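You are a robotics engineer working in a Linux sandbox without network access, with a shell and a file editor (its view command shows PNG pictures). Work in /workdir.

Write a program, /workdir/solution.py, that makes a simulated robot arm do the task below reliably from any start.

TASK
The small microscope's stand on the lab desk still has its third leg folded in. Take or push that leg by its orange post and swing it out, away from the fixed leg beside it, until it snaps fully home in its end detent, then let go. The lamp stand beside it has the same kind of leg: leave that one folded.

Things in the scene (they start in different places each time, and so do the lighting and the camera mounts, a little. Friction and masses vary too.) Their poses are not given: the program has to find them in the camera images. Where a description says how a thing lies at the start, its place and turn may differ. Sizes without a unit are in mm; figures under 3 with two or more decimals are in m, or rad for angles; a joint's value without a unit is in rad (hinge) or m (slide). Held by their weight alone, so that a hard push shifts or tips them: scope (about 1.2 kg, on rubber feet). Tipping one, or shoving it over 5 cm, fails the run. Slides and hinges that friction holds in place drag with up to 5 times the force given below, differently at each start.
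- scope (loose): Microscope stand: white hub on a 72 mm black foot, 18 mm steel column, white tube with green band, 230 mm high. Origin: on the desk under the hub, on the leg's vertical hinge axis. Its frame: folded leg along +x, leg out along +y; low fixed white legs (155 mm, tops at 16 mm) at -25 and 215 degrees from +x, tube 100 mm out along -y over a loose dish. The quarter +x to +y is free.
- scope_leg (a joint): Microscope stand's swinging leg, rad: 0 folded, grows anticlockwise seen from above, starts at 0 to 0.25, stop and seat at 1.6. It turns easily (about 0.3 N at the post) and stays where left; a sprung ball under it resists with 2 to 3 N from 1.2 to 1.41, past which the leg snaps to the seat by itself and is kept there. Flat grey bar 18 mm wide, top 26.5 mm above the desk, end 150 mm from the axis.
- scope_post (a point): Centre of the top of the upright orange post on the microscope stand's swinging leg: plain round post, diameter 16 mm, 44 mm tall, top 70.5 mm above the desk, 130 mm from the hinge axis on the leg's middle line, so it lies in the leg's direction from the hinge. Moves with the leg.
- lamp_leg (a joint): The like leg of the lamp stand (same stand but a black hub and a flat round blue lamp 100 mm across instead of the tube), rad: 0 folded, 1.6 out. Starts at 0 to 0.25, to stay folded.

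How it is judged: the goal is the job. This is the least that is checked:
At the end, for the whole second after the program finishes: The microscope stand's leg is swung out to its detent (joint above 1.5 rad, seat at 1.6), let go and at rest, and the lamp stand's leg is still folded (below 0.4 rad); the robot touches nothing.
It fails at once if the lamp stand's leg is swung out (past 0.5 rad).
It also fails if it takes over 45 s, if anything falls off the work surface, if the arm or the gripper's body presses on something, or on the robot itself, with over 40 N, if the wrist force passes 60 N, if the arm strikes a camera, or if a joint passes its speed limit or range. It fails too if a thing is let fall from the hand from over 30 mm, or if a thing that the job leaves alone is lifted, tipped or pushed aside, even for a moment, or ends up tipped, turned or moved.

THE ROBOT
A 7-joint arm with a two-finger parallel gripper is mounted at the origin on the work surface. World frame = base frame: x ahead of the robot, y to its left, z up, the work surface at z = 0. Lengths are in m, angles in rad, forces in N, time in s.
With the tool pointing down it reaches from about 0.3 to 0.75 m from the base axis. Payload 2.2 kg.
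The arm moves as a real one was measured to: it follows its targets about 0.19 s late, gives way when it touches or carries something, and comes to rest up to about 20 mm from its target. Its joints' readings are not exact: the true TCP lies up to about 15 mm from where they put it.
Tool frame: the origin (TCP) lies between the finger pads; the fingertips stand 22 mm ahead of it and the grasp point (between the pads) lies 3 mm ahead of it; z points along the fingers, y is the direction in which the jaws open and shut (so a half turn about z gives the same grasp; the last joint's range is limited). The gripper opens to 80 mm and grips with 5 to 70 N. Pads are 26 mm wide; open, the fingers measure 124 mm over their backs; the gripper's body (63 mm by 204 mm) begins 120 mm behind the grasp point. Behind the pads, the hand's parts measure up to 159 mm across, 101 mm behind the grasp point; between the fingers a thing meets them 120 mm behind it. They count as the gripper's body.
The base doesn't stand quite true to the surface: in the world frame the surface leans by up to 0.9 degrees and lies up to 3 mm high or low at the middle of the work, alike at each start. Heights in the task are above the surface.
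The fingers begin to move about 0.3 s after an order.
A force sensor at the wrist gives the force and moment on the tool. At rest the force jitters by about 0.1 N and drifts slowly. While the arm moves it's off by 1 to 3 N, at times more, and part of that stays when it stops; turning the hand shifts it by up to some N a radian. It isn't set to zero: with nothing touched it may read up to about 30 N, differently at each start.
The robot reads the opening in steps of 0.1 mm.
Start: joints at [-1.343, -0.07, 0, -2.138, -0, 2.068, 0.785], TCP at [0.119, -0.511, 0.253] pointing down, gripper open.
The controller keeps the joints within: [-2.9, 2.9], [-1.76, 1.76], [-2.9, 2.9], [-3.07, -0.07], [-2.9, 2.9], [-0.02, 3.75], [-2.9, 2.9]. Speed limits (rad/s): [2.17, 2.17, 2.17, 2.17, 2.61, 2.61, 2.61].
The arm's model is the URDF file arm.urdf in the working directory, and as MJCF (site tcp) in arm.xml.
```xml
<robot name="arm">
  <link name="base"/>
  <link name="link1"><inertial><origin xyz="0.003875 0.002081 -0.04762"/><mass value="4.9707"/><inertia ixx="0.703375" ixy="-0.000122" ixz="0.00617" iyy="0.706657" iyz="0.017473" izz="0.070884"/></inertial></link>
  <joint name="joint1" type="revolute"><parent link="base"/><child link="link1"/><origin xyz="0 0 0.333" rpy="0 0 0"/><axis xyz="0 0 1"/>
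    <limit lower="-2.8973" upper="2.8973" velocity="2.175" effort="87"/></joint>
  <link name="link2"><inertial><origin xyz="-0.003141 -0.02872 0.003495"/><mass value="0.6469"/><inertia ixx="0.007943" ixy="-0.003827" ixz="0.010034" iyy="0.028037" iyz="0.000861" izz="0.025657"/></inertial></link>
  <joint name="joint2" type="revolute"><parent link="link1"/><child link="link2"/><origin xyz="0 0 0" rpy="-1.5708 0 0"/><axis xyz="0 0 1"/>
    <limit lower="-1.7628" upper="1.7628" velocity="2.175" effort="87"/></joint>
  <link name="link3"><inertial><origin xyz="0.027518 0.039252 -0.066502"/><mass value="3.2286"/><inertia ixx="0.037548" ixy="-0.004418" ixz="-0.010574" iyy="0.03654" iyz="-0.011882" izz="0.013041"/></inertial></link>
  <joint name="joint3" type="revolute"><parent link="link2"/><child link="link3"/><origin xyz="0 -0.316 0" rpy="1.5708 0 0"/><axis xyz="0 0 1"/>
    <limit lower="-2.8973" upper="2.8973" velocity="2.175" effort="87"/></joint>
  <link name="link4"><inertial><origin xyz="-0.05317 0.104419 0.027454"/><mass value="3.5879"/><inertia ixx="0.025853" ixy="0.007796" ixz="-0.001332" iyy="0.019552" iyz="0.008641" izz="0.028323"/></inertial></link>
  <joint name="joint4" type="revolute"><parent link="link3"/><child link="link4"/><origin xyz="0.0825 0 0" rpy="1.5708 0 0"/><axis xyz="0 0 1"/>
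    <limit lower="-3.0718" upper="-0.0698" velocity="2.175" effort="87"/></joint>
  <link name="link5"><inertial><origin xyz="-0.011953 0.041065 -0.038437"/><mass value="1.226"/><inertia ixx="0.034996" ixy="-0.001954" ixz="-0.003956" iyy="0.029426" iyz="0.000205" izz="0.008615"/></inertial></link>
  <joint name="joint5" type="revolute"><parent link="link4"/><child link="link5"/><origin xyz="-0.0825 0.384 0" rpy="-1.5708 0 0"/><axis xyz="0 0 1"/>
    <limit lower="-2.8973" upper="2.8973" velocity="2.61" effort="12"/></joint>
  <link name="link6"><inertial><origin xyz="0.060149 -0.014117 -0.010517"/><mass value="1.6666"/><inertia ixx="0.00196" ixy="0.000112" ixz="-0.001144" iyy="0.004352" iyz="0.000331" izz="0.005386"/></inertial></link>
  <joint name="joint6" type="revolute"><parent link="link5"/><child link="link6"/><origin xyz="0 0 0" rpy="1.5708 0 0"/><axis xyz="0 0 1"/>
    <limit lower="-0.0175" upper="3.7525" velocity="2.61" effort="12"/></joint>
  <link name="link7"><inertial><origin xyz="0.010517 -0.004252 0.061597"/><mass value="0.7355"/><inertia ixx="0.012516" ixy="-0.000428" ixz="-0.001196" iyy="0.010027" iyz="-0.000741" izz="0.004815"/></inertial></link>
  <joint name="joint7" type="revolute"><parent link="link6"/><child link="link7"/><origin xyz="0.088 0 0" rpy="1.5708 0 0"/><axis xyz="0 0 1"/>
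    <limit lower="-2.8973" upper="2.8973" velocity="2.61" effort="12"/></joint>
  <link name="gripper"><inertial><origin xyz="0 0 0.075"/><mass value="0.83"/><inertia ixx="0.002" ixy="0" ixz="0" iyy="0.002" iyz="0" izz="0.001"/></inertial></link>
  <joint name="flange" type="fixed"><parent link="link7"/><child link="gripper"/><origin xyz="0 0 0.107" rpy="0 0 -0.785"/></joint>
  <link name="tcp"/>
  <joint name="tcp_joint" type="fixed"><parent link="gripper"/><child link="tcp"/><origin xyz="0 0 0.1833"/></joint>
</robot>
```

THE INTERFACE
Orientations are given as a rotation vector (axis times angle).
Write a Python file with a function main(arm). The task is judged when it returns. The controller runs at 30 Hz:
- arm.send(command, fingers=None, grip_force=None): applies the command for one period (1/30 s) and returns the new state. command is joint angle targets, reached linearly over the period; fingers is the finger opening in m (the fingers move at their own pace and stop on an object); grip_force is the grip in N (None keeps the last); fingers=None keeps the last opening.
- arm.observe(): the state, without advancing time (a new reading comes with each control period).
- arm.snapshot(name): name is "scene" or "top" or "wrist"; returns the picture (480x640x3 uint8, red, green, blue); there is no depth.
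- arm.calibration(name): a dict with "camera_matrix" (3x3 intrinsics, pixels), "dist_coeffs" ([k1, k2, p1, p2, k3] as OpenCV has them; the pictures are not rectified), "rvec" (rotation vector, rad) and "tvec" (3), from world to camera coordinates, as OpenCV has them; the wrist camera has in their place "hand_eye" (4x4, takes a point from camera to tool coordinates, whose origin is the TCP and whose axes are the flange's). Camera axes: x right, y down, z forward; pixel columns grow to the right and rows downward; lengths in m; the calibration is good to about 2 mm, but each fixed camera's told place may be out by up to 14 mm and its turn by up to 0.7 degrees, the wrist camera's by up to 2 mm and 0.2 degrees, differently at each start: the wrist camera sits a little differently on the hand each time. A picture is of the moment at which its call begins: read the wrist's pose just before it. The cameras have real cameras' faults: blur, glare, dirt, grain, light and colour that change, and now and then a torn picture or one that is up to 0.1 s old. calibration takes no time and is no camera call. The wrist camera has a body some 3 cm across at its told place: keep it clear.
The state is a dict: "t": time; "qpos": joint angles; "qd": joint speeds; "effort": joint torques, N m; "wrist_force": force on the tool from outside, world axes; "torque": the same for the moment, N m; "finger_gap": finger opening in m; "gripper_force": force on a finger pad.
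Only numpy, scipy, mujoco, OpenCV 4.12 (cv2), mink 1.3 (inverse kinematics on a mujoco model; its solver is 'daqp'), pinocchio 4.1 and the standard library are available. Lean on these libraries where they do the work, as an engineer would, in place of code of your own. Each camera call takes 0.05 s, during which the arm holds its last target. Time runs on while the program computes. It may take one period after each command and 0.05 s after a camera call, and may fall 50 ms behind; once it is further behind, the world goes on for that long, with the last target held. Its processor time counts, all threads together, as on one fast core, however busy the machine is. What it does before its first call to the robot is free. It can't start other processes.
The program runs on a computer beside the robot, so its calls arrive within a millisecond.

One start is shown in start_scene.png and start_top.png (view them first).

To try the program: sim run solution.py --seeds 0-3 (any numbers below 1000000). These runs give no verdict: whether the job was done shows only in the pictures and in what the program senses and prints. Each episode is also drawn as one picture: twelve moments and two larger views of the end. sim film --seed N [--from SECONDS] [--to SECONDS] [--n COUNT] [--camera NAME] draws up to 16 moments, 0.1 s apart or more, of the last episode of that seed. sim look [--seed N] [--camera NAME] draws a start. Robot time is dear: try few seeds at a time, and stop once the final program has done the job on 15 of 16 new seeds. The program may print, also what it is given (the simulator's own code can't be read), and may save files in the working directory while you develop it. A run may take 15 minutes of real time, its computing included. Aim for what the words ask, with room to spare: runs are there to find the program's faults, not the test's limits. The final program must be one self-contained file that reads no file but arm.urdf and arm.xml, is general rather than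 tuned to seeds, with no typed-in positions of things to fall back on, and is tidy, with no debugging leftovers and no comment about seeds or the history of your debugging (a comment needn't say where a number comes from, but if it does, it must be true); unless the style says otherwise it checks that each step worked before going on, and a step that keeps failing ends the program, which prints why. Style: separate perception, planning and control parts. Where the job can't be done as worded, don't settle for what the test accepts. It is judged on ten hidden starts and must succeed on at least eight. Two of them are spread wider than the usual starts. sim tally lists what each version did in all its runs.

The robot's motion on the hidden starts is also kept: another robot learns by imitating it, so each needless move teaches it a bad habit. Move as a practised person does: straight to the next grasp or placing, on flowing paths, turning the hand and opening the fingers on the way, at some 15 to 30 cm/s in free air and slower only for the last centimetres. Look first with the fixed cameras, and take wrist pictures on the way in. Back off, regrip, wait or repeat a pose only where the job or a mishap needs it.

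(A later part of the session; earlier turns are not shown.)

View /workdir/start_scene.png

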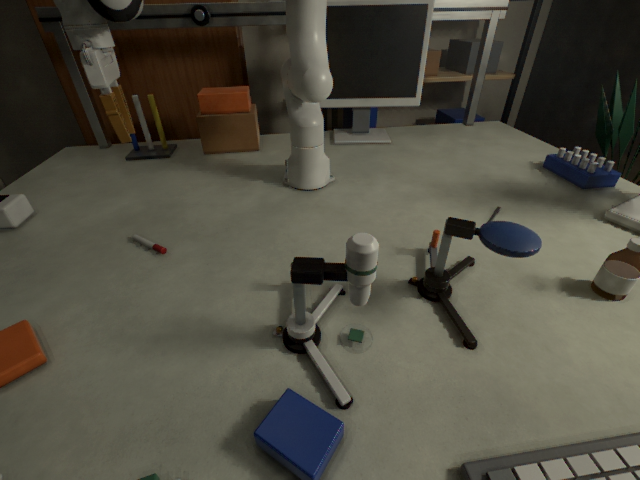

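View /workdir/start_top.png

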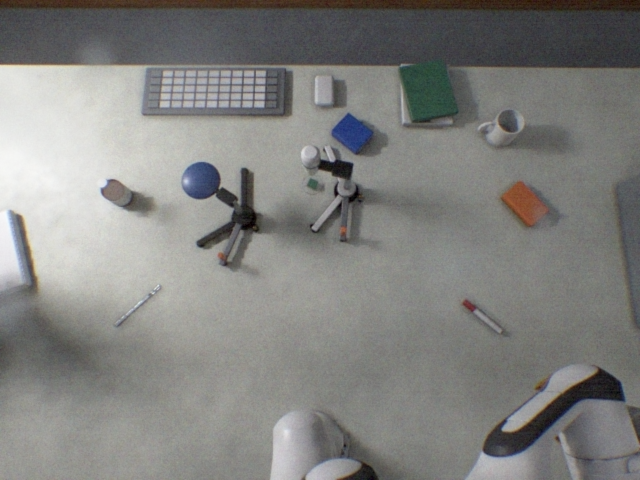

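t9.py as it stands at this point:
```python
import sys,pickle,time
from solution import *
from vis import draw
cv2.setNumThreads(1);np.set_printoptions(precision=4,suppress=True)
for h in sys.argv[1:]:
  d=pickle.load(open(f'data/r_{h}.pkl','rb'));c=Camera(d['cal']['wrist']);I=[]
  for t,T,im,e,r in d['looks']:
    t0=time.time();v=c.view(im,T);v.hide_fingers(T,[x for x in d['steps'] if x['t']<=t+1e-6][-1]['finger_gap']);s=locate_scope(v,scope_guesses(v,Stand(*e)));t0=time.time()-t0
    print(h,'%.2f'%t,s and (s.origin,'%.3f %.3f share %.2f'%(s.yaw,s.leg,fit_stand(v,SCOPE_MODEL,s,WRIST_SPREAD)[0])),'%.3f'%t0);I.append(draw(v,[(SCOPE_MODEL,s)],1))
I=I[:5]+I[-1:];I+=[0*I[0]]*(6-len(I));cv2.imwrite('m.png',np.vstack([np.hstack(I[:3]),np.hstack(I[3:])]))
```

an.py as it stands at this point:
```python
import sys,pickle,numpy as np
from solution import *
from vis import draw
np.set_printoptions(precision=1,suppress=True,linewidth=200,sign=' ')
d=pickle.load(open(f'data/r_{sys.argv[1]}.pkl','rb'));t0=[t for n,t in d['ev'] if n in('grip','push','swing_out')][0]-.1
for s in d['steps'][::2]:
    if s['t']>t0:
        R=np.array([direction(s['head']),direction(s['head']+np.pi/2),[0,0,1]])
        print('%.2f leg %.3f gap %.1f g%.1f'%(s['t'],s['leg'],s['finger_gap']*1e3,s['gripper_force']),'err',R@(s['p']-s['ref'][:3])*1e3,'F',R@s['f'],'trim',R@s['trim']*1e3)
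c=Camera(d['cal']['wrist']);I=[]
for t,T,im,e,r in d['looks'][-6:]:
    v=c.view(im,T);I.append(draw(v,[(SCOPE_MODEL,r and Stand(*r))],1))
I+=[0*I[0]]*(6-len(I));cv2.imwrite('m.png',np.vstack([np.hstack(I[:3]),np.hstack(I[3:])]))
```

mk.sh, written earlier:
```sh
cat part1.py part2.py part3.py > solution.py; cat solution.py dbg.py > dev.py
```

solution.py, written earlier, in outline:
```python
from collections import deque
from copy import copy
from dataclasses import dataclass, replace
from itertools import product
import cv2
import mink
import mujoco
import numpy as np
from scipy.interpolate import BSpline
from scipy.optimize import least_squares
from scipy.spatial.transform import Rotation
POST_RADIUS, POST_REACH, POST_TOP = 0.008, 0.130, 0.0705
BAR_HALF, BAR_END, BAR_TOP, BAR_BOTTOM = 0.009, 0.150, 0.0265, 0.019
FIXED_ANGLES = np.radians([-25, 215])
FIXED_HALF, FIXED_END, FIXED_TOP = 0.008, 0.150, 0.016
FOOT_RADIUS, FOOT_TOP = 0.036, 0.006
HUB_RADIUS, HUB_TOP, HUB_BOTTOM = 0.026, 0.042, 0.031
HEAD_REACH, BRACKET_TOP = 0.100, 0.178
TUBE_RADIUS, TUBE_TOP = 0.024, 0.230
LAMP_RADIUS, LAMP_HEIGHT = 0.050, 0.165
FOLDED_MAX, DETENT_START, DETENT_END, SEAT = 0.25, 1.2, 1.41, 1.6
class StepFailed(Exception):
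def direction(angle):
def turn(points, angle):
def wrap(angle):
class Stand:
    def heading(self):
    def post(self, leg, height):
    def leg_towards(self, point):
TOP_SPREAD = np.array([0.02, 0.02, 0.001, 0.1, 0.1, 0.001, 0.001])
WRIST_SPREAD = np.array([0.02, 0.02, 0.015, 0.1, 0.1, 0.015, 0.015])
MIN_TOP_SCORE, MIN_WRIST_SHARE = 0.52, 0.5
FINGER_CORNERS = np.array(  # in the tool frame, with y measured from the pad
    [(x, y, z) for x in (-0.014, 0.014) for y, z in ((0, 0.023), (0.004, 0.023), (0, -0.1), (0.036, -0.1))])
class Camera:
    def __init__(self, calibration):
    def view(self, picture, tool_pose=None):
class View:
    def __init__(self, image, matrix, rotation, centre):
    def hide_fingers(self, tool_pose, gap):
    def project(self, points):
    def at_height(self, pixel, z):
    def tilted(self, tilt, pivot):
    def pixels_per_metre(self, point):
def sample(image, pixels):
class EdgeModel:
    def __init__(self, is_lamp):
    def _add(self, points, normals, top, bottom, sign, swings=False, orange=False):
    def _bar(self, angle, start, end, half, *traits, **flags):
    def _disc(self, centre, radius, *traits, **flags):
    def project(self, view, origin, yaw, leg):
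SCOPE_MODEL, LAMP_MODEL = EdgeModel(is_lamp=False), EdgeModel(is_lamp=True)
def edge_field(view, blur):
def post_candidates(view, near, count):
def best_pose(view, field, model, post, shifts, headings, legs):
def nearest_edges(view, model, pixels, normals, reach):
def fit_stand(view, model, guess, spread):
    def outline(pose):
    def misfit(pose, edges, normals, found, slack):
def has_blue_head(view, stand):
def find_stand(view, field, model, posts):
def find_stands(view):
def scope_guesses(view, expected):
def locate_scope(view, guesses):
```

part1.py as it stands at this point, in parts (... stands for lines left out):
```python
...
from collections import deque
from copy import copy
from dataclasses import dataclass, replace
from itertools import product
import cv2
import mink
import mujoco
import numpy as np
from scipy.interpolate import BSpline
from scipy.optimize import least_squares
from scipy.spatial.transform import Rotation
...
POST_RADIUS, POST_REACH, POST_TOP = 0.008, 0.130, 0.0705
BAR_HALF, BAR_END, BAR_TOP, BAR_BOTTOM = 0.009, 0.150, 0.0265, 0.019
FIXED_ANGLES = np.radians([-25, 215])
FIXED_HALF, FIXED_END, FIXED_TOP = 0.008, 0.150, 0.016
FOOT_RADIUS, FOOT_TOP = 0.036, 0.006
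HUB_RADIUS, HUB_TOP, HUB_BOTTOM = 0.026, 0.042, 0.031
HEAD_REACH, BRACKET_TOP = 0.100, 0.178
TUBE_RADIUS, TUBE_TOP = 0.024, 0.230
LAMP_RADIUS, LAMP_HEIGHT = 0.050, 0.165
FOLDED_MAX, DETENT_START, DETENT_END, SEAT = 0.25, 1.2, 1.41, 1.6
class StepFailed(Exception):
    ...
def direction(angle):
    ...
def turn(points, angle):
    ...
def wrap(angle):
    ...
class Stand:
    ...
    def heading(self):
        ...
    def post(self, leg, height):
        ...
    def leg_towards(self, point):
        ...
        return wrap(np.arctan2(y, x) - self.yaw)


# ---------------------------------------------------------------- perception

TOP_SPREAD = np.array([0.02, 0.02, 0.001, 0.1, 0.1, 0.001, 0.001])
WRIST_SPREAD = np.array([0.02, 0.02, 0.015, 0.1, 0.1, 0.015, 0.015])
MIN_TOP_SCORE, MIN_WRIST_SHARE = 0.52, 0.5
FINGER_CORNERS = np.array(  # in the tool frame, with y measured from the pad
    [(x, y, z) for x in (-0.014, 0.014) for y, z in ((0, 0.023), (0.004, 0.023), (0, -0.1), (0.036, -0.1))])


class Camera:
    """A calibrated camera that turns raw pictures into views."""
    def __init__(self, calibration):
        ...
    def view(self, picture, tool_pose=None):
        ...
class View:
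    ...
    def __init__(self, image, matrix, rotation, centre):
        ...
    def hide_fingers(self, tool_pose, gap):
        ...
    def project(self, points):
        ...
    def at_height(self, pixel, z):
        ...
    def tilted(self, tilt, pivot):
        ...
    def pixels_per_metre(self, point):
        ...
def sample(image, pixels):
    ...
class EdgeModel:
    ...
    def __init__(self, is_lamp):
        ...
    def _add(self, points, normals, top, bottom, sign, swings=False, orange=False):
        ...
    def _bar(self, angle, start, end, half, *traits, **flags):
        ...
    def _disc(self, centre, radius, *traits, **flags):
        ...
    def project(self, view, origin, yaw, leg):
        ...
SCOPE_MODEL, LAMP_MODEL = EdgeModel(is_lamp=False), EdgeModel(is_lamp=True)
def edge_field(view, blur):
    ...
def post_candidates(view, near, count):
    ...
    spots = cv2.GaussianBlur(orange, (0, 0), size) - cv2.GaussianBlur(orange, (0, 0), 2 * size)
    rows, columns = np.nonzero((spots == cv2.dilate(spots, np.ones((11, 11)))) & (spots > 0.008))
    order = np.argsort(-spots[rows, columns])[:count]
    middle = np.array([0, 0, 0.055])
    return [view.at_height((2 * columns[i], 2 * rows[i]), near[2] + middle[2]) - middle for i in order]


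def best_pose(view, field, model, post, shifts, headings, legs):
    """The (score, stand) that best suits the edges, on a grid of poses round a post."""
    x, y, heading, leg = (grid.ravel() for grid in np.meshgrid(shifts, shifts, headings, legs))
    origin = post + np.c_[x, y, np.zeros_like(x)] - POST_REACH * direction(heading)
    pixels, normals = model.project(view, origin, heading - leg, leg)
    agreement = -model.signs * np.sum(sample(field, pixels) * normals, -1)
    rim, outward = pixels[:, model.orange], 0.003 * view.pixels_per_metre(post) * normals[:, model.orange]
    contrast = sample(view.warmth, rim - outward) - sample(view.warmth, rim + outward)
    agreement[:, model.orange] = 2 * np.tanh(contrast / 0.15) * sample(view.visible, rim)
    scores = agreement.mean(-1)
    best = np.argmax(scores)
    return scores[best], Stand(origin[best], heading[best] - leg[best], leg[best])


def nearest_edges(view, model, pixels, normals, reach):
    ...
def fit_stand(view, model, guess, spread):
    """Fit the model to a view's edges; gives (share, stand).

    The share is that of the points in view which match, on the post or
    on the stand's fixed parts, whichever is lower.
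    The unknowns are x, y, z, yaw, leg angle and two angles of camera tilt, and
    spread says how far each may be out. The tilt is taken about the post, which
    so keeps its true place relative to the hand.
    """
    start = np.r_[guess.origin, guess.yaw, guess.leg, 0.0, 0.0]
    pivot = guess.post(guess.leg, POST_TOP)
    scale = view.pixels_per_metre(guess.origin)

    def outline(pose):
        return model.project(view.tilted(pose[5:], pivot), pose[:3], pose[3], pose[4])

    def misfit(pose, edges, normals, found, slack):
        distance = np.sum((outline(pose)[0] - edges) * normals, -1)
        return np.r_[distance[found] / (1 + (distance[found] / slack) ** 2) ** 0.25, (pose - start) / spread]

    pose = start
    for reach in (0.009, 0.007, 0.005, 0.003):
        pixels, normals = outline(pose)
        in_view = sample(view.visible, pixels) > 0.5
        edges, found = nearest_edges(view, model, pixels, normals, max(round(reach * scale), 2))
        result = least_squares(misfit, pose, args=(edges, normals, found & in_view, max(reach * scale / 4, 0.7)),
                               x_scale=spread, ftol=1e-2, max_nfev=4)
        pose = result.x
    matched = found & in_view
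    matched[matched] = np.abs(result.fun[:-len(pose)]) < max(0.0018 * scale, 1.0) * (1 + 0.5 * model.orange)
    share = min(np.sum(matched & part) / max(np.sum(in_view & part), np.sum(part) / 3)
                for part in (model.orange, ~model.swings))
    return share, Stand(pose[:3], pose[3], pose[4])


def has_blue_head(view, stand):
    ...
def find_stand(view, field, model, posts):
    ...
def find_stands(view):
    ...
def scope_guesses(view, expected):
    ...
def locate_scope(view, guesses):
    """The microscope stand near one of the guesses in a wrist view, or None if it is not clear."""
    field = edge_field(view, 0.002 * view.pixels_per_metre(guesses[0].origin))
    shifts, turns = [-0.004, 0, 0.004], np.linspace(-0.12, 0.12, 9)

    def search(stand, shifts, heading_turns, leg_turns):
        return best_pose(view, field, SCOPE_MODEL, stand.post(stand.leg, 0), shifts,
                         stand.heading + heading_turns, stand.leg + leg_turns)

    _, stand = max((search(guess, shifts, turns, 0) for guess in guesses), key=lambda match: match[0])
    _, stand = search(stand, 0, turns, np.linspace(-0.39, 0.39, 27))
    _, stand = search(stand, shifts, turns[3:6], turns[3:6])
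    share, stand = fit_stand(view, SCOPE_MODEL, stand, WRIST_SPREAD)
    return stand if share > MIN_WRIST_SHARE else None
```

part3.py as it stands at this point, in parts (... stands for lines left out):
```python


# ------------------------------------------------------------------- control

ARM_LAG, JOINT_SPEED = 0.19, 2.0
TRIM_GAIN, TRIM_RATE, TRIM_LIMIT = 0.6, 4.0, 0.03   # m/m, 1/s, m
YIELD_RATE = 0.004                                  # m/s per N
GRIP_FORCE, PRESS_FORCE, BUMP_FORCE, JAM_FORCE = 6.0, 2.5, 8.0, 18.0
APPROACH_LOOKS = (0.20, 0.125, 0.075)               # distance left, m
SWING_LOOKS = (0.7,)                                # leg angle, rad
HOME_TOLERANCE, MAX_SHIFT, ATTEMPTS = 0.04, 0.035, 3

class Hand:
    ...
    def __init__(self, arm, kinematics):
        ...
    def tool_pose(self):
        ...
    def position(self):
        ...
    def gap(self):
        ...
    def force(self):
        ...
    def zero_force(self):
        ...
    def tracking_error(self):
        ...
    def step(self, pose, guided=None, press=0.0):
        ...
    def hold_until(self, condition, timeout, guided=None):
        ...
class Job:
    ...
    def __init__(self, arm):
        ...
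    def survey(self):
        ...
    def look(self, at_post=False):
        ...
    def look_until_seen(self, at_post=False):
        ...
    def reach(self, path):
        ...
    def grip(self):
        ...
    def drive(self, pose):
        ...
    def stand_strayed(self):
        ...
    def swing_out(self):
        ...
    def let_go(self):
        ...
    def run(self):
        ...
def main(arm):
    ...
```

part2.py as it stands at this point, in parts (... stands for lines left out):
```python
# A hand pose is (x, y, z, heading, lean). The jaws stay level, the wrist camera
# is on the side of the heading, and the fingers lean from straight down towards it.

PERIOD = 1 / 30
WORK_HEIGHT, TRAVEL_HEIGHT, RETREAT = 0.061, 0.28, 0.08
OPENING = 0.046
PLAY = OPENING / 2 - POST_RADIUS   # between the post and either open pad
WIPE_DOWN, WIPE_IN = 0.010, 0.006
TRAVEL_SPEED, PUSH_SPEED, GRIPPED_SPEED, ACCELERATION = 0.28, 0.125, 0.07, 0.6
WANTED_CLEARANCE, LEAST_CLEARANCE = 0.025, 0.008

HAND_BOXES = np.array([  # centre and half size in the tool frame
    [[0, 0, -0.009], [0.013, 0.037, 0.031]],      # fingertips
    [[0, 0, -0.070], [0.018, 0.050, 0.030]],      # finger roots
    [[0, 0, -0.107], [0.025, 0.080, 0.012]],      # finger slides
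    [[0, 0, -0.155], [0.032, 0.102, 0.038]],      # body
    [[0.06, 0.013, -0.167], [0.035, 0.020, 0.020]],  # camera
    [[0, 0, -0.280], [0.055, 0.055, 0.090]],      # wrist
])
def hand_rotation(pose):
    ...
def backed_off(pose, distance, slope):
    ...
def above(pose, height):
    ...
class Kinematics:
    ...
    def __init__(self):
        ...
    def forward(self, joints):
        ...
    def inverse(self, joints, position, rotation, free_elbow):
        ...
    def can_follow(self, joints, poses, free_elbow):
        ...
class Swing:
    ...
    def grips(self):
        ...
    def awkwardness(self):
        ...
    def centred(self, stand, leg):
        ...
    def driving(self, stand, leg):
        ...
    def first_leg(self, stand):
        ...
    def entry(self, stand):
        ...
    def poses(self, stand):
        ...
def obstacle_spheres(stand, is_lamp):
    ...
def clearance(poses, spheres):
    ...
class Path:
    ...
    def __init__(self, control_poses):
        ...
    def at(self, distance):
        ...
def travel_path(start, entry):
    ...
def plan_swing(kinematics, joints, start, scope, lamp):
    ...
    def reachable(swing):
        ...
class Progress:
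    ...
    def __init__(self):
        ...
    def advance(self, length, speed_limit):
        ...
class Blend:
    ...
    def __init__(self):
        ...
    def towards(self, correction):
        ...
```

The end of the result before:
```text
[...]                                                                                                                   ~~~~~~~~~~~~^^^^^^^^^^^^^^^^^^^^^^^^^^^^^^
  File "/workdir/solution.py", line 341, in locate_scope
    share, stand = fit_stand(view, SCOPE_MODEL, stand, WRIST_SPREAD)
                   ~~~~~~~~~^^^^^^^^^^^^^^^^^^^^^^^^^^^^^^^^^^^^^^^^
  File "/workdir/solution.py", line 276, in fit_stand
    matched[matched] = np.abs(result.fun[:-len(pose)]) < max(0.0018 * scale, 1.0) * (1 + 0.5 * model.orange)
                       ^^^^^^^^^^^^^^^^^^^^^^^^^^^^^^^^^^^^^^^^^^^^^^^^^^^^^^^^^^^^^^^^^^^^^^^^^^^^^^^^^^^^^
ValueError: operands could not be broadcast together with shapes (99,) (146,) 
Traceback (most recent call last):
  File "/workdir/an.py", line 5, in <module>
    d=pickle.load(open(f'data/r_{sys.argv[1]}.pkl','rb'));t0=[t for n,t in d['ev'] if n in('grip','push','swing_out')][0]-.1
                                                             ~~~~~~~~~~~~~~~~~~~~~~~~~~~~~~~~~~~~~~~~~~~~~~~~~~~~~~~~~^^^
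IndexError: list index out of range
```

```bash
cd /workdir; python3 - <<'E'
s=open('part1.py').read()
a=s.index("    matched = found & in_view");b=s.index("    share = min(")
s=s[:a]+'''    tolerance = max(0.002 * scale, 1.2) * np.where(model.orange, 1.6, 1.0)
    matched = found & in_view & (np.abs(np.sum((outline(pose)[0] - edges) * normals, -1)) < tolerance)
'''+s[b:]
open('part1.py','w').write(s)
E
sh mk.sh; python3 t9.py push1 && for s in 125 121; do sim run dev.py --seeds $s; done; python3 an.py 2b8cd
```

```text
push1 2.43 (array([ 0.587 , -0.1649,  0.0045]), '2.449 0.207 share 0.74') 0.057
push1 2.85 (array([ 0.5861, -0.1647,  0.0018]), '2.440 0.203 share 0.72') 0.042
push1 3.23 (array([ 0.5865, -0.1637,  0.0024]), '2.445 0.203 share 0.79') 0.045
push1 4.92 (array([ 0.584 , -0.1624,  0.0026]), '2.446 0.407 share 0.81') 0.042
push1 5.37 (array([ 0.5817, -0.1634,  0.0031]), '2.446 0.854 share 0.89') 0.047
push1 6.52 (array([ 0.5787, -0.1578,  0.0094]), '2.562 1.426 share 0.55') 0.047
push1 7.47 None 0.045
seed 125: ran (12.65 s, 0.67 s of it while the program computed)
  peaks (forces smoothed over 0.04 s; joint_speed as a share of its limit): {'wrist_N': 5.19, 'joint_speed': 0.54}
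  printed:
    top [0.583 0.121 0.   ] 2.177 0.202 [ 0.8 -0.3 -1.2  1. ]
    4.32 look z0.265 [0.6005 0.129  0.0059] yaw 2.203 leg 0.198 post-tcp [ 0.0701 -0.0781 -0.1977]
    4.63 look z0.200 [0.5997 0.1287 0.0035] yaw 2.204 leg 0.193 post-tcp [ 0.0588 -0.0823 -0.1354]
    4.95 look z0.151 [0.5984 0.1289 0.0022] yaw 2.208 leg 0.190 post-tcp [ 0.0229 -0.0427 -0.0874]
    7.67 look z0.062 [0.5959 0.132  0.0011] yaw 2.200 leg 0.703 post-tcp [-0.0039  0.0053  0.0005]
    9.08 look z0.060 [0.5928 0.1315 0.001 ] yaw 2.206 leg 1.401 post-tcp [-0.0054  0.0041  0.0018]
    11.30 look z0.118 [0.5921 0.1326 0.0027] yaw 2.200 leg 1.598 post-tcp [ 0.0491 -0.02   -0.0546]
    The leg is home, at 1.60 rad.
    pad 
    2b8cd run 0.72 reach 0.72 grip 5.80 swing_out 6.47 let_go 9.67
seed 125 drawn, picture: /workdir/pics/film_25_125.png
1 run
seed 121: ran (11.94 s, 0.47 s of it while the program computed)
  peaks (forces smoothed over 0.04 s; joint_speed as a share of its limit): {'wrist_N': 7.23, 'joint_speed': 0.39}
  printed:
    top [ 0.664   0.1034 -0.0001] 2.448 0.105 [ 1.2 -0.3 -1.5  1. ]
    4.06 look z0.264 [0.681  0.1229 0.0045] yaw 2.487 leg 0.092 post-tcp [ 0.0809 -0.0504 -0.1987]
    4.41 look z0.197 [0.6808 0.1252 0.0038] yaw 2.491 leg 0.092 post-tcp [ 0.074  -0.0604 -0.1322]
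    4.72 look z0.149 [0.6794 0.1258 0.0032] yaw 2.489 leg 0.092 post-tcp [ 0.028  -0.0296 -0.0852]
    7.58 look z0.062 [ 0.6795  0.1256 -0.0028] yaw 2.484 leg 0.735 post-tcp [-0.0002 -0.002  -0.0036]
    9.03 look z0.059 None
    9.07 look z0.059 [ 0.6744  0.1254 -0.0042] yaw 2.475 leg 1.512 post-tcp [-0.0019 -0.0005 -0.0023]
    10.59 look z0.084 [ 0.6736  0.1269 -0.003 ] yaw 2.464 leg 1.614 post-tcp [ 0.0632 -0.0428 -0.0262]
    The leg is home, at 1.61 rad.
    pad 
    76599 run 0.53 reach 0.53 grip 5.54 swing_out 6.21 let_go 9.26
seed 121 drawn, picture: /workdir/pics/film_26_121.png
1 run
5.77 leg 0.190 gap 46.0 g0.0 err [ 0.4 -0.2  1.1] F [-0.3 -0.3  0. ] trim [-1.4 -5.4  3.4]
5.83 leg 0.190 gap 46.0 g0.0 err [ 3.1 -1.1  1.2] F [ 0.1 -0.1  0. ] trim [-1.7 -5.3  3.1]
5.90 leg 0.190 gap 46.0 g0.0 err [ 4.7 -1.6  1.3] F [ 0.3 -0.1 -0. ] trim [-2.7 -4.9  2.7]
5.97 leg 0.190 gap 46.0 g0.0 err [ 4.5 -1.5  1.7] F [ 0.3  0.1 -0.3] trim [-3.9 -4.5  2.4]
6.03 leg 0.190 gap 46.0 g0.0 err [ 1.9 -0.8  0.5] F [-0.2  0.2 -0. ] trim [-5.  -4.2  2. ]
6.10 leg 0.190 gap 46.0 g0.0 err [-0.8 -0.  -0.2] F [-0.3  0.3  0. ] trim [-5.3 -4.   1.9]
6.17 leg 0.190 gap 42.6 g0.0 err [-2.8  0.5 -0.4] F [-0.4  0.1  0.1] trim [-5. -4.  2.]
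6.23 leg 0.190 gap 36.8 g0.0 err [-3.5  0.7 -0.3] F [-0.5 -0.1 -0. ] trim [-4.1 -4.2  2.1]
6.30 leg 0.190 gap 30.2 g0.0 err [-3.5  0.7 -0.3] F [-0.1 -0.1  0.1] trim [-3.2 -4.4  2.1]
6.37 leg 0.190 gap 23.7 g0.0 err [-3.3  0.6 -0.4] F [-0.  -0.   0.2] trim [-3.2 -4.4  2.2]
6.43 leg 0.190 gap 17.0 g0.0 err [-3.2  0.6 -0.4] F [ 0.1 -0.1 -0.1] trim [-3.2 -4.4  2.2]
6.50 leg 0.190 gap 14.1 g6.0 err [-3.2  0.6 -0.4] F [ 0.5  0.6  0.5] trim [-3.  -4.5  1.7]
6.57 leg 0.195 gap 14.1 g6.0 err [-3.2  0.6 -0.4] F [ 0.5  0.4  0.5] trim [-2.9 -4.6  1.1]
6.63 leg 0.194 gap 14.1 g6.0 err [-3.2  0.1 -0.5] F [ 1.5  0.6  1.2] trim [-2.6 -4.7  0.7]
6.70 leg 0.187 gap 14.1 g6.0 err [-3.4 -2.2 -0.6] F [ 3.   0.3  2.5] trim [-1.9 -4.7  0.6]
6.77 leg 0.181 gap 14.0 g6.0 err [-3.  -5.6 -0.7] F [ 1.9 -1.4  2.8] trim [-1.2 -3.9  0.7]
6.83 leg 0.191 gap 14.0 g6.0 err [-2.7 -7.8 -0.9] F [ 2.1 -1.3  4. ] trim [-0.8 -2.2  1. ]
6.90 leg 0.218 gap 14.0 g6.0 err [-2.4 -8.  -1.1] F [ 2.1 -1.2  5.2] trim [-0.3 -0.1  1.7]
6.97 leg 0.259 gap 14.0 g6.0 err [-2.1 -6.7 -1. ] F [ 1.4 -1.6  3.7] trim [ 0.2  2.   2.1]
7.03 leg 0.308 gap 14.0 g6.0 err [-2.  -4.7 -1. ] F [ 0.9 -1.8  2.8] trim [ 0.6  3.6  2.3]
7.10 leg 0.361 gap 14.0 g6.0 err [-1.8 -2.5 -1. ] F [ 1.1 -1.2  1.5] trim [ 1.1  4.7  2.1]
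7.17 leg 0.412 gap 14.0 g6.0 err [-1.7 -0.7 -1.1] F [ 0.4 -1.4  1.9] trim [ 1.5  5.2  1.9]
7.23 leg 0.460 gap 14.0 g6.0 err [-1.7  0.6 -1.2] F [ 0.3 -1.5  1.6] trim [ 1.8  5.2  1.7]
7.30 leg 0.504 gap 14.0 g6.0 err [-1.8  1.3 -1.3] F [ 0.4 -1.3  2. ] trim [ 2.1  4.8  1.5]
7.37 leg 0.542 gap 14.0 g6.0 err [-1.9  1.3 -1.3] F [ 0.7 -1.4  2.1] trim [ 2.4  4.4  1.4]
7.43 leg 0.577 gap 14.0 g6.0 err [-1.9  1.  -1.4] F [ 0.3 -1.   1.7] trim [ 2.7  4.   1.2]
7.50 leg 0.609 gap 14.0 g6.0 err [-1.9  0.5 -1.5] F [ 0.  -1.5  2.2] trim [ 2.9  3.6  1.1]
7.57 leg 0.641 gap 14.0 g6.0 err [-1.9  0.1 -1.5] F [-0.3 -1.7  2.1] trim [ 2.9  3.4  1. ]
7.63 leg 0.675 gap 14.0 g6.0 err [-1.9 -0.2 -1.6] F [ 0.  -1.3  2.2] trim [ 3.   3.3  0.9]
7.75 leg 0.703 gap 14.0 g6.0 err [-1.8 -0.1 -1.7] F [ 0.  -1.4  2.1] trim [ 3.1  3.3  0.7]
7.82 leg 0.802 gap 14.0 g6.0 err [-1.7 -0.1 -1.7] F [ 0.  -1.3  1.9] trim [ 3.3  2.9  0.6]
7.88 leg 0.836 gap 14.0 g6.0 err [-1.6  1.3 -1.8] F [-0.8 -1.5  1.9] trim [ 3.2  2.9  0.4]
7.95 leg 0.869 gap 14.0 g6.0 err [-1.6  0.5 -1.7] F [-0.5 -1.3  1.7] trim [ 3.2  2.3  0.2]
8.02 leg 0.901 gap 14.0 g6.0 err [-1.8  0.6 -1.4] F [-1.3 -1.2  0.7] trim [ 3.   2.  -0.2]
8.08 leg 0.930 gap 14.0 g6.0 err [-2.   0.1 -1.1] F [-1.6 -1.3 -0.1] trim [ 2.7  1.8 -0.8]
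8.15 leg 0.958 gap 14.0 g6.0 err [-2.  -0.6 -0.9] F [-3.  -1.3 -1. ] trim [ 1.9  1.7 -1.8]
8.22 leg 0.985 gap 14.0 g6.0 err [-1.8 -1.3 -0.7] F [-3.  -1.3 -1.8] trim [ 1.2  1.9 -2.9]
8.28 leg 1.014 gap 14.0 g6.0 err [-1.6 -1.7 -0.7] F [-1.2 -1.5 -0.7] trim [ 0.8  2.2 -3.8]
8.35 leg 1.047 gap 14.0 g6.0 err [-1.7 -1.7 -0.9] F [ 1.5 -1.9  1. ] trim [ 1.   2.6 -4.4]
8.42 leg 1.087 gap 14.0 g6.0 err [-1.7 -0.5 -1.2] F [ 2.8 -2.5  3.2] trim [ 1.7  3.  -4.3]
8.48 leg 1.136 gap 14.0 g6.0 err [-1.4  1.6 -1.3] F [ 2.7 -1.9  3. ] trim [ 2.6  2.9 -4.1]
8.55 leg 1.188 gap 14.0 g6.0 err [-1.   3.6 -1.4] F [ 1.8 -1.3  2.7] trim [ 3.3  2.2 -4.1]
8.62 leg 1.235 gap 14.0 g6.0 err [-0.7  4.5 -1.5] F [ 1.  -1.1  2.4] trim [ 3.7  1.  -4.1]
8.68 leg 1.273 gap 14.0 g6.0 err [-0.6  4.  -1.6] F [ 1.2 -2.3  2.7] trim [ 4.1 -0.4 -4. ]
8.75 leg 1.299 gap 14.0 g6.0 err [-0.5  1.9 -1.7] F [ 1.8 -3.1  3.2] trim [ 4.5 -1.4 -3.8]
8.82 leg 1.316 gap 14.0 g6.0 err [-0.5 -0.6 -1.8] F [ 1.4 -3.3  2.9] trim [ 4.9 -1.8 -3.7]
8.88 leg 1.332 gap 14.0 g6.0 err [-0.4 -2.4 -1.8] F [ 0.7 -3.1  2.2] trim [ 5.1 -1.6 -3.7]
8.95 leg 1.355 gap 14.0 g6.0 err [-0.3 -2.9 -1.8] F [ 0.  -2.4  2. ] trim [ 5.1 -1.  -3.9]
9.02 leg 1.386 gap 14.0 g6.0 err [-0.1 -2.  -1.9] F [-0.5 -2.5  1.5] trim [ 5.1 -0.4 -4.1]
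9.08 leg 1.426 gap 14.0 g6.0 err [ 0.1 -0.1 -1.9] F [-0.5 -2.3  1.7] trim [ 4.8 -0.2 -4.3]
9.20 leg 1.501 gap 14.0 g6.0 err [ 0.5  3.7 -2.1] F [-1.5 -0.8  1.5] trim [ 4.4 -1.2 -4.5]
9.27 leg 1.539 gap 14.0 g6.0 err [ 0.7  4.6 -2.1] F [-1.1 -0.2  1.8] trim [ 4.1 -2.4 -4.8]
9.33 leg 1.562 gap 14.0 g6.0 err [ 0.7  5.9 -2.1] F [-1.1  0.1  1.9] trim [ 3.7 -3.9 -4.9]
9.40 leg 1.572 gap 14.0 g6.0 err [-0.   4.2 -2.2] F [-1.2 -0.   2.4] trim [ 3.3 -5.4 -5. ]
9.47 leg 1.574 gap 14.0 g6.0 err [-0.8  2.  -2.2] F [-1.4  0.2  2.4] trim [ 3.  -6.4 -5. ]
9.53 leg 1.573 gap 14.0 g6.0 err [-1.5 -0.2 -2.2] F [-1.3 -0.5  2.1] trim [ 2.6 -6.7 -5.1]
9.60 leg 1.574 gap 14.0 g6.0 err [-1.8 -1.7 -2.3] F [-1.6 -0.1  2.6] trim [ 2.2 -6.6 -5.1]
9.67 leg 1.580 gap 14.0 g6.0 err [-2.  -2.2 -2.3] F [-1.3 -0.1  2.6] trim [ 1.8 -6.1 -4.8]
9.73 leg 1.584 gap 14.0 g6.0 err [-2.1 -1.  -2.3] F [-1.2 -0.1  2.5] trim [ 1.4 -6.1 -4.1]
9.80 leg 1.584 gap 14.0 g6.0 err [-2.1  0.  -2.2] F [-2.1  0.2  2.1] trim [ 0.9 -6.1 -3.5]
9.87 leg 1.584 gap 14.0 g6.0 err [-2.2  0.1 -2.2] F [-1.4  1.3  2.5] trim [ 0.5 -5.8 -2.9]
9.93 leg 1.584 gap 14.0 g6.0 err [-2.2  0.  -2.3] F [-1.2  1.5  2.8] trim [ 0.2 -5.5 -2.1]
10.00 leg 1.584 gap 15.1 g1.6 err [-2.2  0.  -2.3] F [-0.4  0.2  1.9] trim [ 0.  -5.2 -1.5]
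10.07 leg 1.584 gap 20.2 g0.0 err [-1.6 -0.3 -2.7] F [ 0.2 -0.3 -0.2] trim [ 0.  -5.3 -1.5]
10.13 leg 1.584 gap 26.3 g0.0 err [-0.8 -0.6 -3.2] F [ 0.5 -0.8 -0.1] trim [ 0.1 -5.4 -1.5]
10.20 leg 1.584 gap 33.0 g0.0 err [-0.2 -0.8 -3.5] F [ 0.5 -0.8 -0.1] trim [ 0.3 -5.2 -0.6]
10.27 leg 1.584 gap 39.6 g0.0 err [ 0.2 -1.1 -3.7] F [ 0.2 -0.6 -0.1] trim [ 0.3 -5.   0.3]
10.33 leg 1.584 gap 44.4 g0.0 err [ 0.2 -1.4 -3.4] F [ 0.3 -0.6 -0.8] trim [ 0.2 -4.6  1.3]
10.40 leg 1.584 gap 45.6 g0.0 err [-0.5 -0.2 -2.4] F [ 0.1 -0.4 -0.8] trim [ 0.2 -4.3  2.1]
10.47 leg 1.584 gap 45.9 g0.0 err [-1.6  2.  -1.1] F [ 0.1  0.1 -0.6] trim [ 0.4 -4.4  2.7]
10.53 leg 1.584 gap 46.0 g0.0 err [-2.9  4.2  0.4] F [-0.2  0.5 -0.6] trim [ 0.9 -5.1  2.9]
10.60 leg 1.584 gap 46.0 g0.0 err [-4.3  5.3  1.2] F [ 0.1  0.8 -0.1] trim [ 1.8 -6.3  2.7]
10.67 leg 1.584 gap 46.0 g0.0 err [-5.3  3.8  0.6] F [-0.6  0.1  0.5] trim [ 3.1 -7.7  2.4]
10.73 leg 1.584 gap 46.0 g0.0 err [-5.  -1.  -0.3] F [ 0.4 -0.1  0.6] trim [ 4.5 -8.4  2.3]
10.80 leg 1.584 gap 46.0 g0.0 err [-3.5 -6.9 -1.8] F [ 0.3 -1.4  0.7] trim [ 5.7 -7.7  2.5]
10.87 leg 1.584 gap 46.0 g0.0 err [ -1.3 -11.4  -2.8] F [ 0.4 -1.5  0.4] trim [ 6.5 -5.6  3. ]
10.93 leg 1.584 gap 46.0 g0.0 err [  1.2 -12.5  -3. ] F [ 0.7 -1.8 -0.2] trim [ 6.7 -2.4  3.8]
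11.00 leg 1.584 gap 46.0 g0.0 err [ 3.3 -9.8 -2.2] F [ 0.7 -2.1 -0. ] trim [ 6.2  0.8  4.6]
11.07 leg 1.584 gap 46.0 g0.0 err [ 4.6 -4.4 -0.9] F [ 0.9 -0.9  0.4] trim [ 5.3  3.1  5.1]
11.13 leg 1.584 gap 46.0 g0.0 err [ 4.7  1.6  0.2] F [ 0.2 -0.1  0.7] trim [ 4.   3.9  5.2]
11.20 leg 1.584 gap 46.0 g0.0 err [ 4.9  5.   1. ] F [ 0.4 -0.4  0.8] trim [ 2.7  3.2  5.1]
11.27 leg 1.584 gap 46.0 g0.0 err [ 5.4  5.5  1. ] F [ 0.3 -0.9 -0.2] trim [ 1.4  1.8  4.8]
```

View /workdir/pics/film_26_121.png

```bash
cd /workdir; cat > sp.py <<'E'
import sys,pickle,numpy as np,cv2
I=[]
for h in sys.argv[1:]:
    d=pickle.load(open(f'data/r_{h}.pkl','rb'));S=d['steps'];t=np.array([s['t'] for s in S]);p=np.array([s['p'] for s in S]);e=p-np.array([s['ref'] for s in S])
    im=np.full((450,1600,3),255,'u1');v=np.linalg.norm(np.diff(p,axis=0),axis=1)/np.diff(t)
    def pl(x,y,c): cv2.polylines(im,[np.c_[x,y].astype('i4')],False,c,1,cv2.LINE_AA)
    im[40::100,:1100]=200;im[:,:1100:100]=200
    pl(t[1:]*100,440-v*1000,(0,0,0))
    for i,c in enumerate([(0,0,255),(0,160,0),(255,0,0)]): pl(t*100,240-e[:,i]*1e4,c)
    pl(1350-p[:,1]*450,440-p[:,0]*450,(0,0,0));pl(1350-p[:,1]*450,160-p[:,2]*450,(255,0,0));I.append(im)
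cv2.imwrite('m.png',np.vstack(I))
E
python3 sp.py 47d07 a197b 2b8cd
```

View /workdir/m.png

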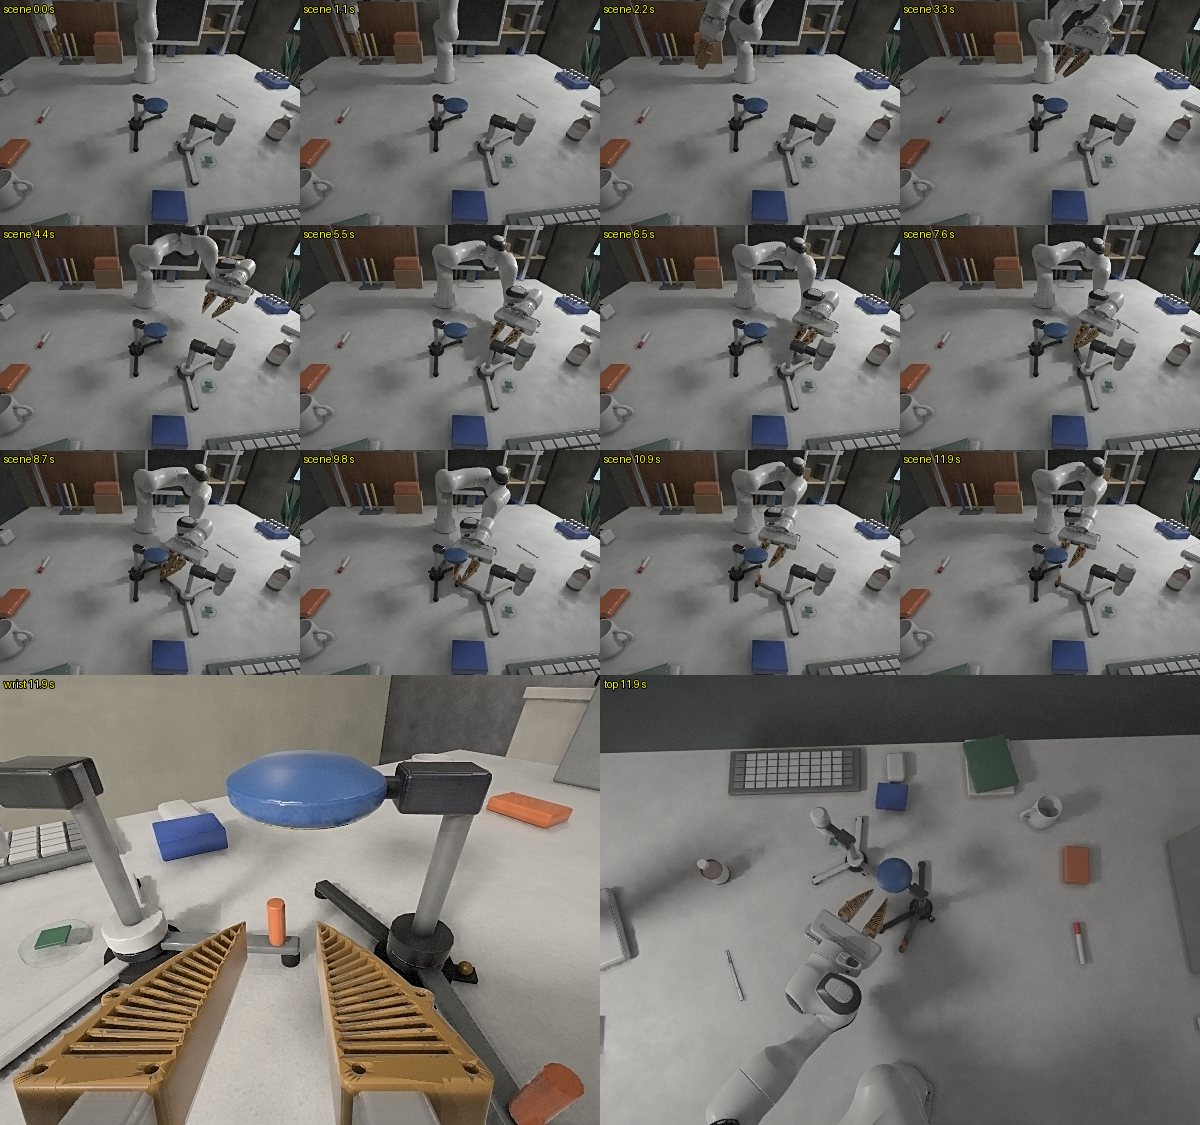

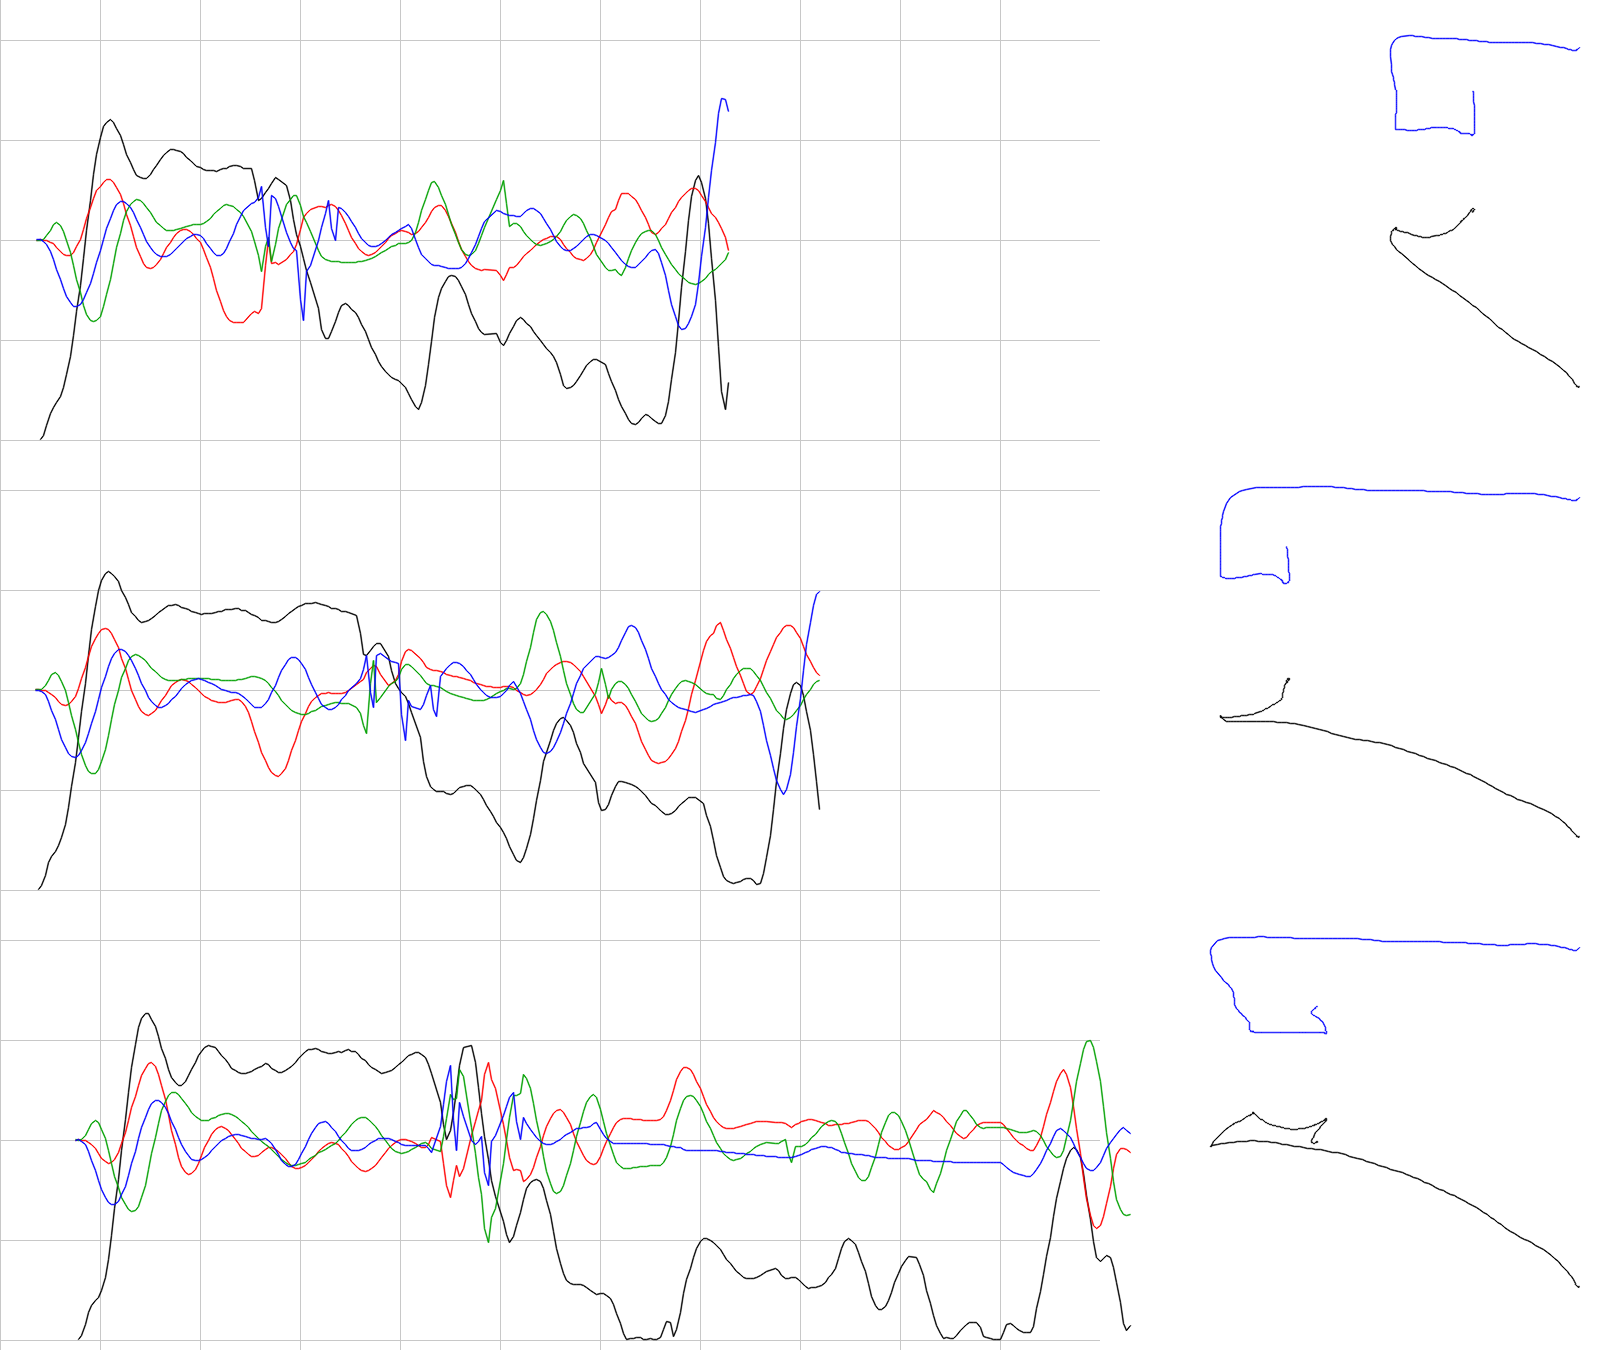

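```bash
cd /workdir; python3 - <<'E'
s=open('part1.py').read()
a=s.index("    shifts, turns = [-0.004");b=s.index("    share, stand = fit_stand(view, SCOPE_MODEL")
s=s[:a]+'''
    def search(stand, shifts, heading_steps, leg_steps, used=slice(None)):
        offsets = [size * np.arange(-count, count + 1)
                   for size, count in ((0.003, shifts), (0.035, heading_steps), (0.04, leg_steps))]
        return best_pose(view, field, SCOPE_MODEL, stand.post(stand.leg, 0), offsets[0],
                         stand.heading + offsets[1], stand.leg + offsets[2], used)

    _, stand = max((search(guess, 2, 0, 0, SCOPE_MODEL.orange) for guess in guesses), key=lambda match: match[0])
    _, stand = search(stand, 0, 6, 8)
    _, stand = search(stand, 1, 1, 1)
'''+s[b:]
s=s.replace("shifts, headings, legs):","shifts, headings, legs, used=slice(None)):").replace("agreement.mean","agreement[:, used].mean").replace("that best suits the","whose used points best suit the").replace("= 0.52, 0.5","= 0.52, 0.58")
open('part1.py','w').write(s)
E
sed -i 's/= 0.6, 4.0, 0.03  /= 0.3, 3.0, 0.03  /' part3.py; sed -i 's/= 0.010, 0.006/= 0.012, 0.006/; s/0.125, 0.07, 0.6/0.125, 0.07, 0.5/' part2.py; sh mk.sh
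cat > t11.py <<'E'
import sys,pickle,time
from solution import *
cv2.setNumThreads(1);rng=np.random.default_rng(0);TT=[]
for h in sys.argv[1:]:
  d=pickle.load(open(f'data/r_{h}.pkl','rb'));c=Camera(d['cal']['wrist']);out=[]
  if h=='push1': d['looks']=[(*l[:4],(np.array([.5912,-.1755,.005]),2.58,1.251)) for l in d['looks'][-2:]]
  for t,T,im,e,r in d['looks']:
    if not r: out.append('--');continue
    r=Stand(*r);v=c.view(im,T);v.hide_fingers(T,[x for x in d['steps'] if x['t']<=t+1e-6][-1]['finger_gap']);res=''
    for k in range(10):
        u=lambda a:rng.uniform(-1,1,np.shape(a))*a;t0=time.time()
        if T[2,3]<.083:
            hd=r.heading+u(.16);leg=r.leg+u(.25);g=Stand(r.post(r.leg,0)+u(np.array([.005,.005,.005]))-.13*direction(hd),hd-leg,leg);G=[replace(g,leg=g.leg+x) for x in(0,.07,.14)]
        else: G=scope_guesses(v,Stand(r.origin+u(np.array([.035,.035,.015])),r.yaw+u(.08),r.leg+u(.1)))
        s=locate_scope(v,G);TT.append(time.time()-t0)
        res+='n' if s is None else '.' if abs(s.leg-r.leg)<.03 and np.linalg.norm(s.post(s.leg,0)-r.post(r.leg,0))<.006 else 'x' if abs(s.leg-r.leg)<.05 and np.linalg.norm(s.post(s.leg,0)-r.post(r.leg,0))<.01 else 'X'
    out.append(res)
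  print(h,*out)
print(np.mean(TT))
E
python3 t11.py push1 47d07 b5927 a197b 2b8cd 76599 d3098 e02be 44d35
```

```text
push1 .......... .........X
47d07 .......... .......... .......... .......... .......... .n....n...
b5927 .......... .......... .......... .......... .......... .......n..
a197b nn..n.n.nn .......... .......... .......... .......... .n.....n.n
2b8cd .......... .n.n...... ...n...... ........n. .xxnn.nxnx X..xn.nn.X
76599 n....xn... nn....n.nn .nnnnnnnn. ...nn..... -- .nnnn.nnnn nnnnnnnnnn
d3098 .......... .......... .......... .......... .......... ...nX.....
e02be n......... .......... .......... .......... .......... ..........
44d35 .......... .......... .xxx.....x .......... .......... ..........
0.03199929666519165
```

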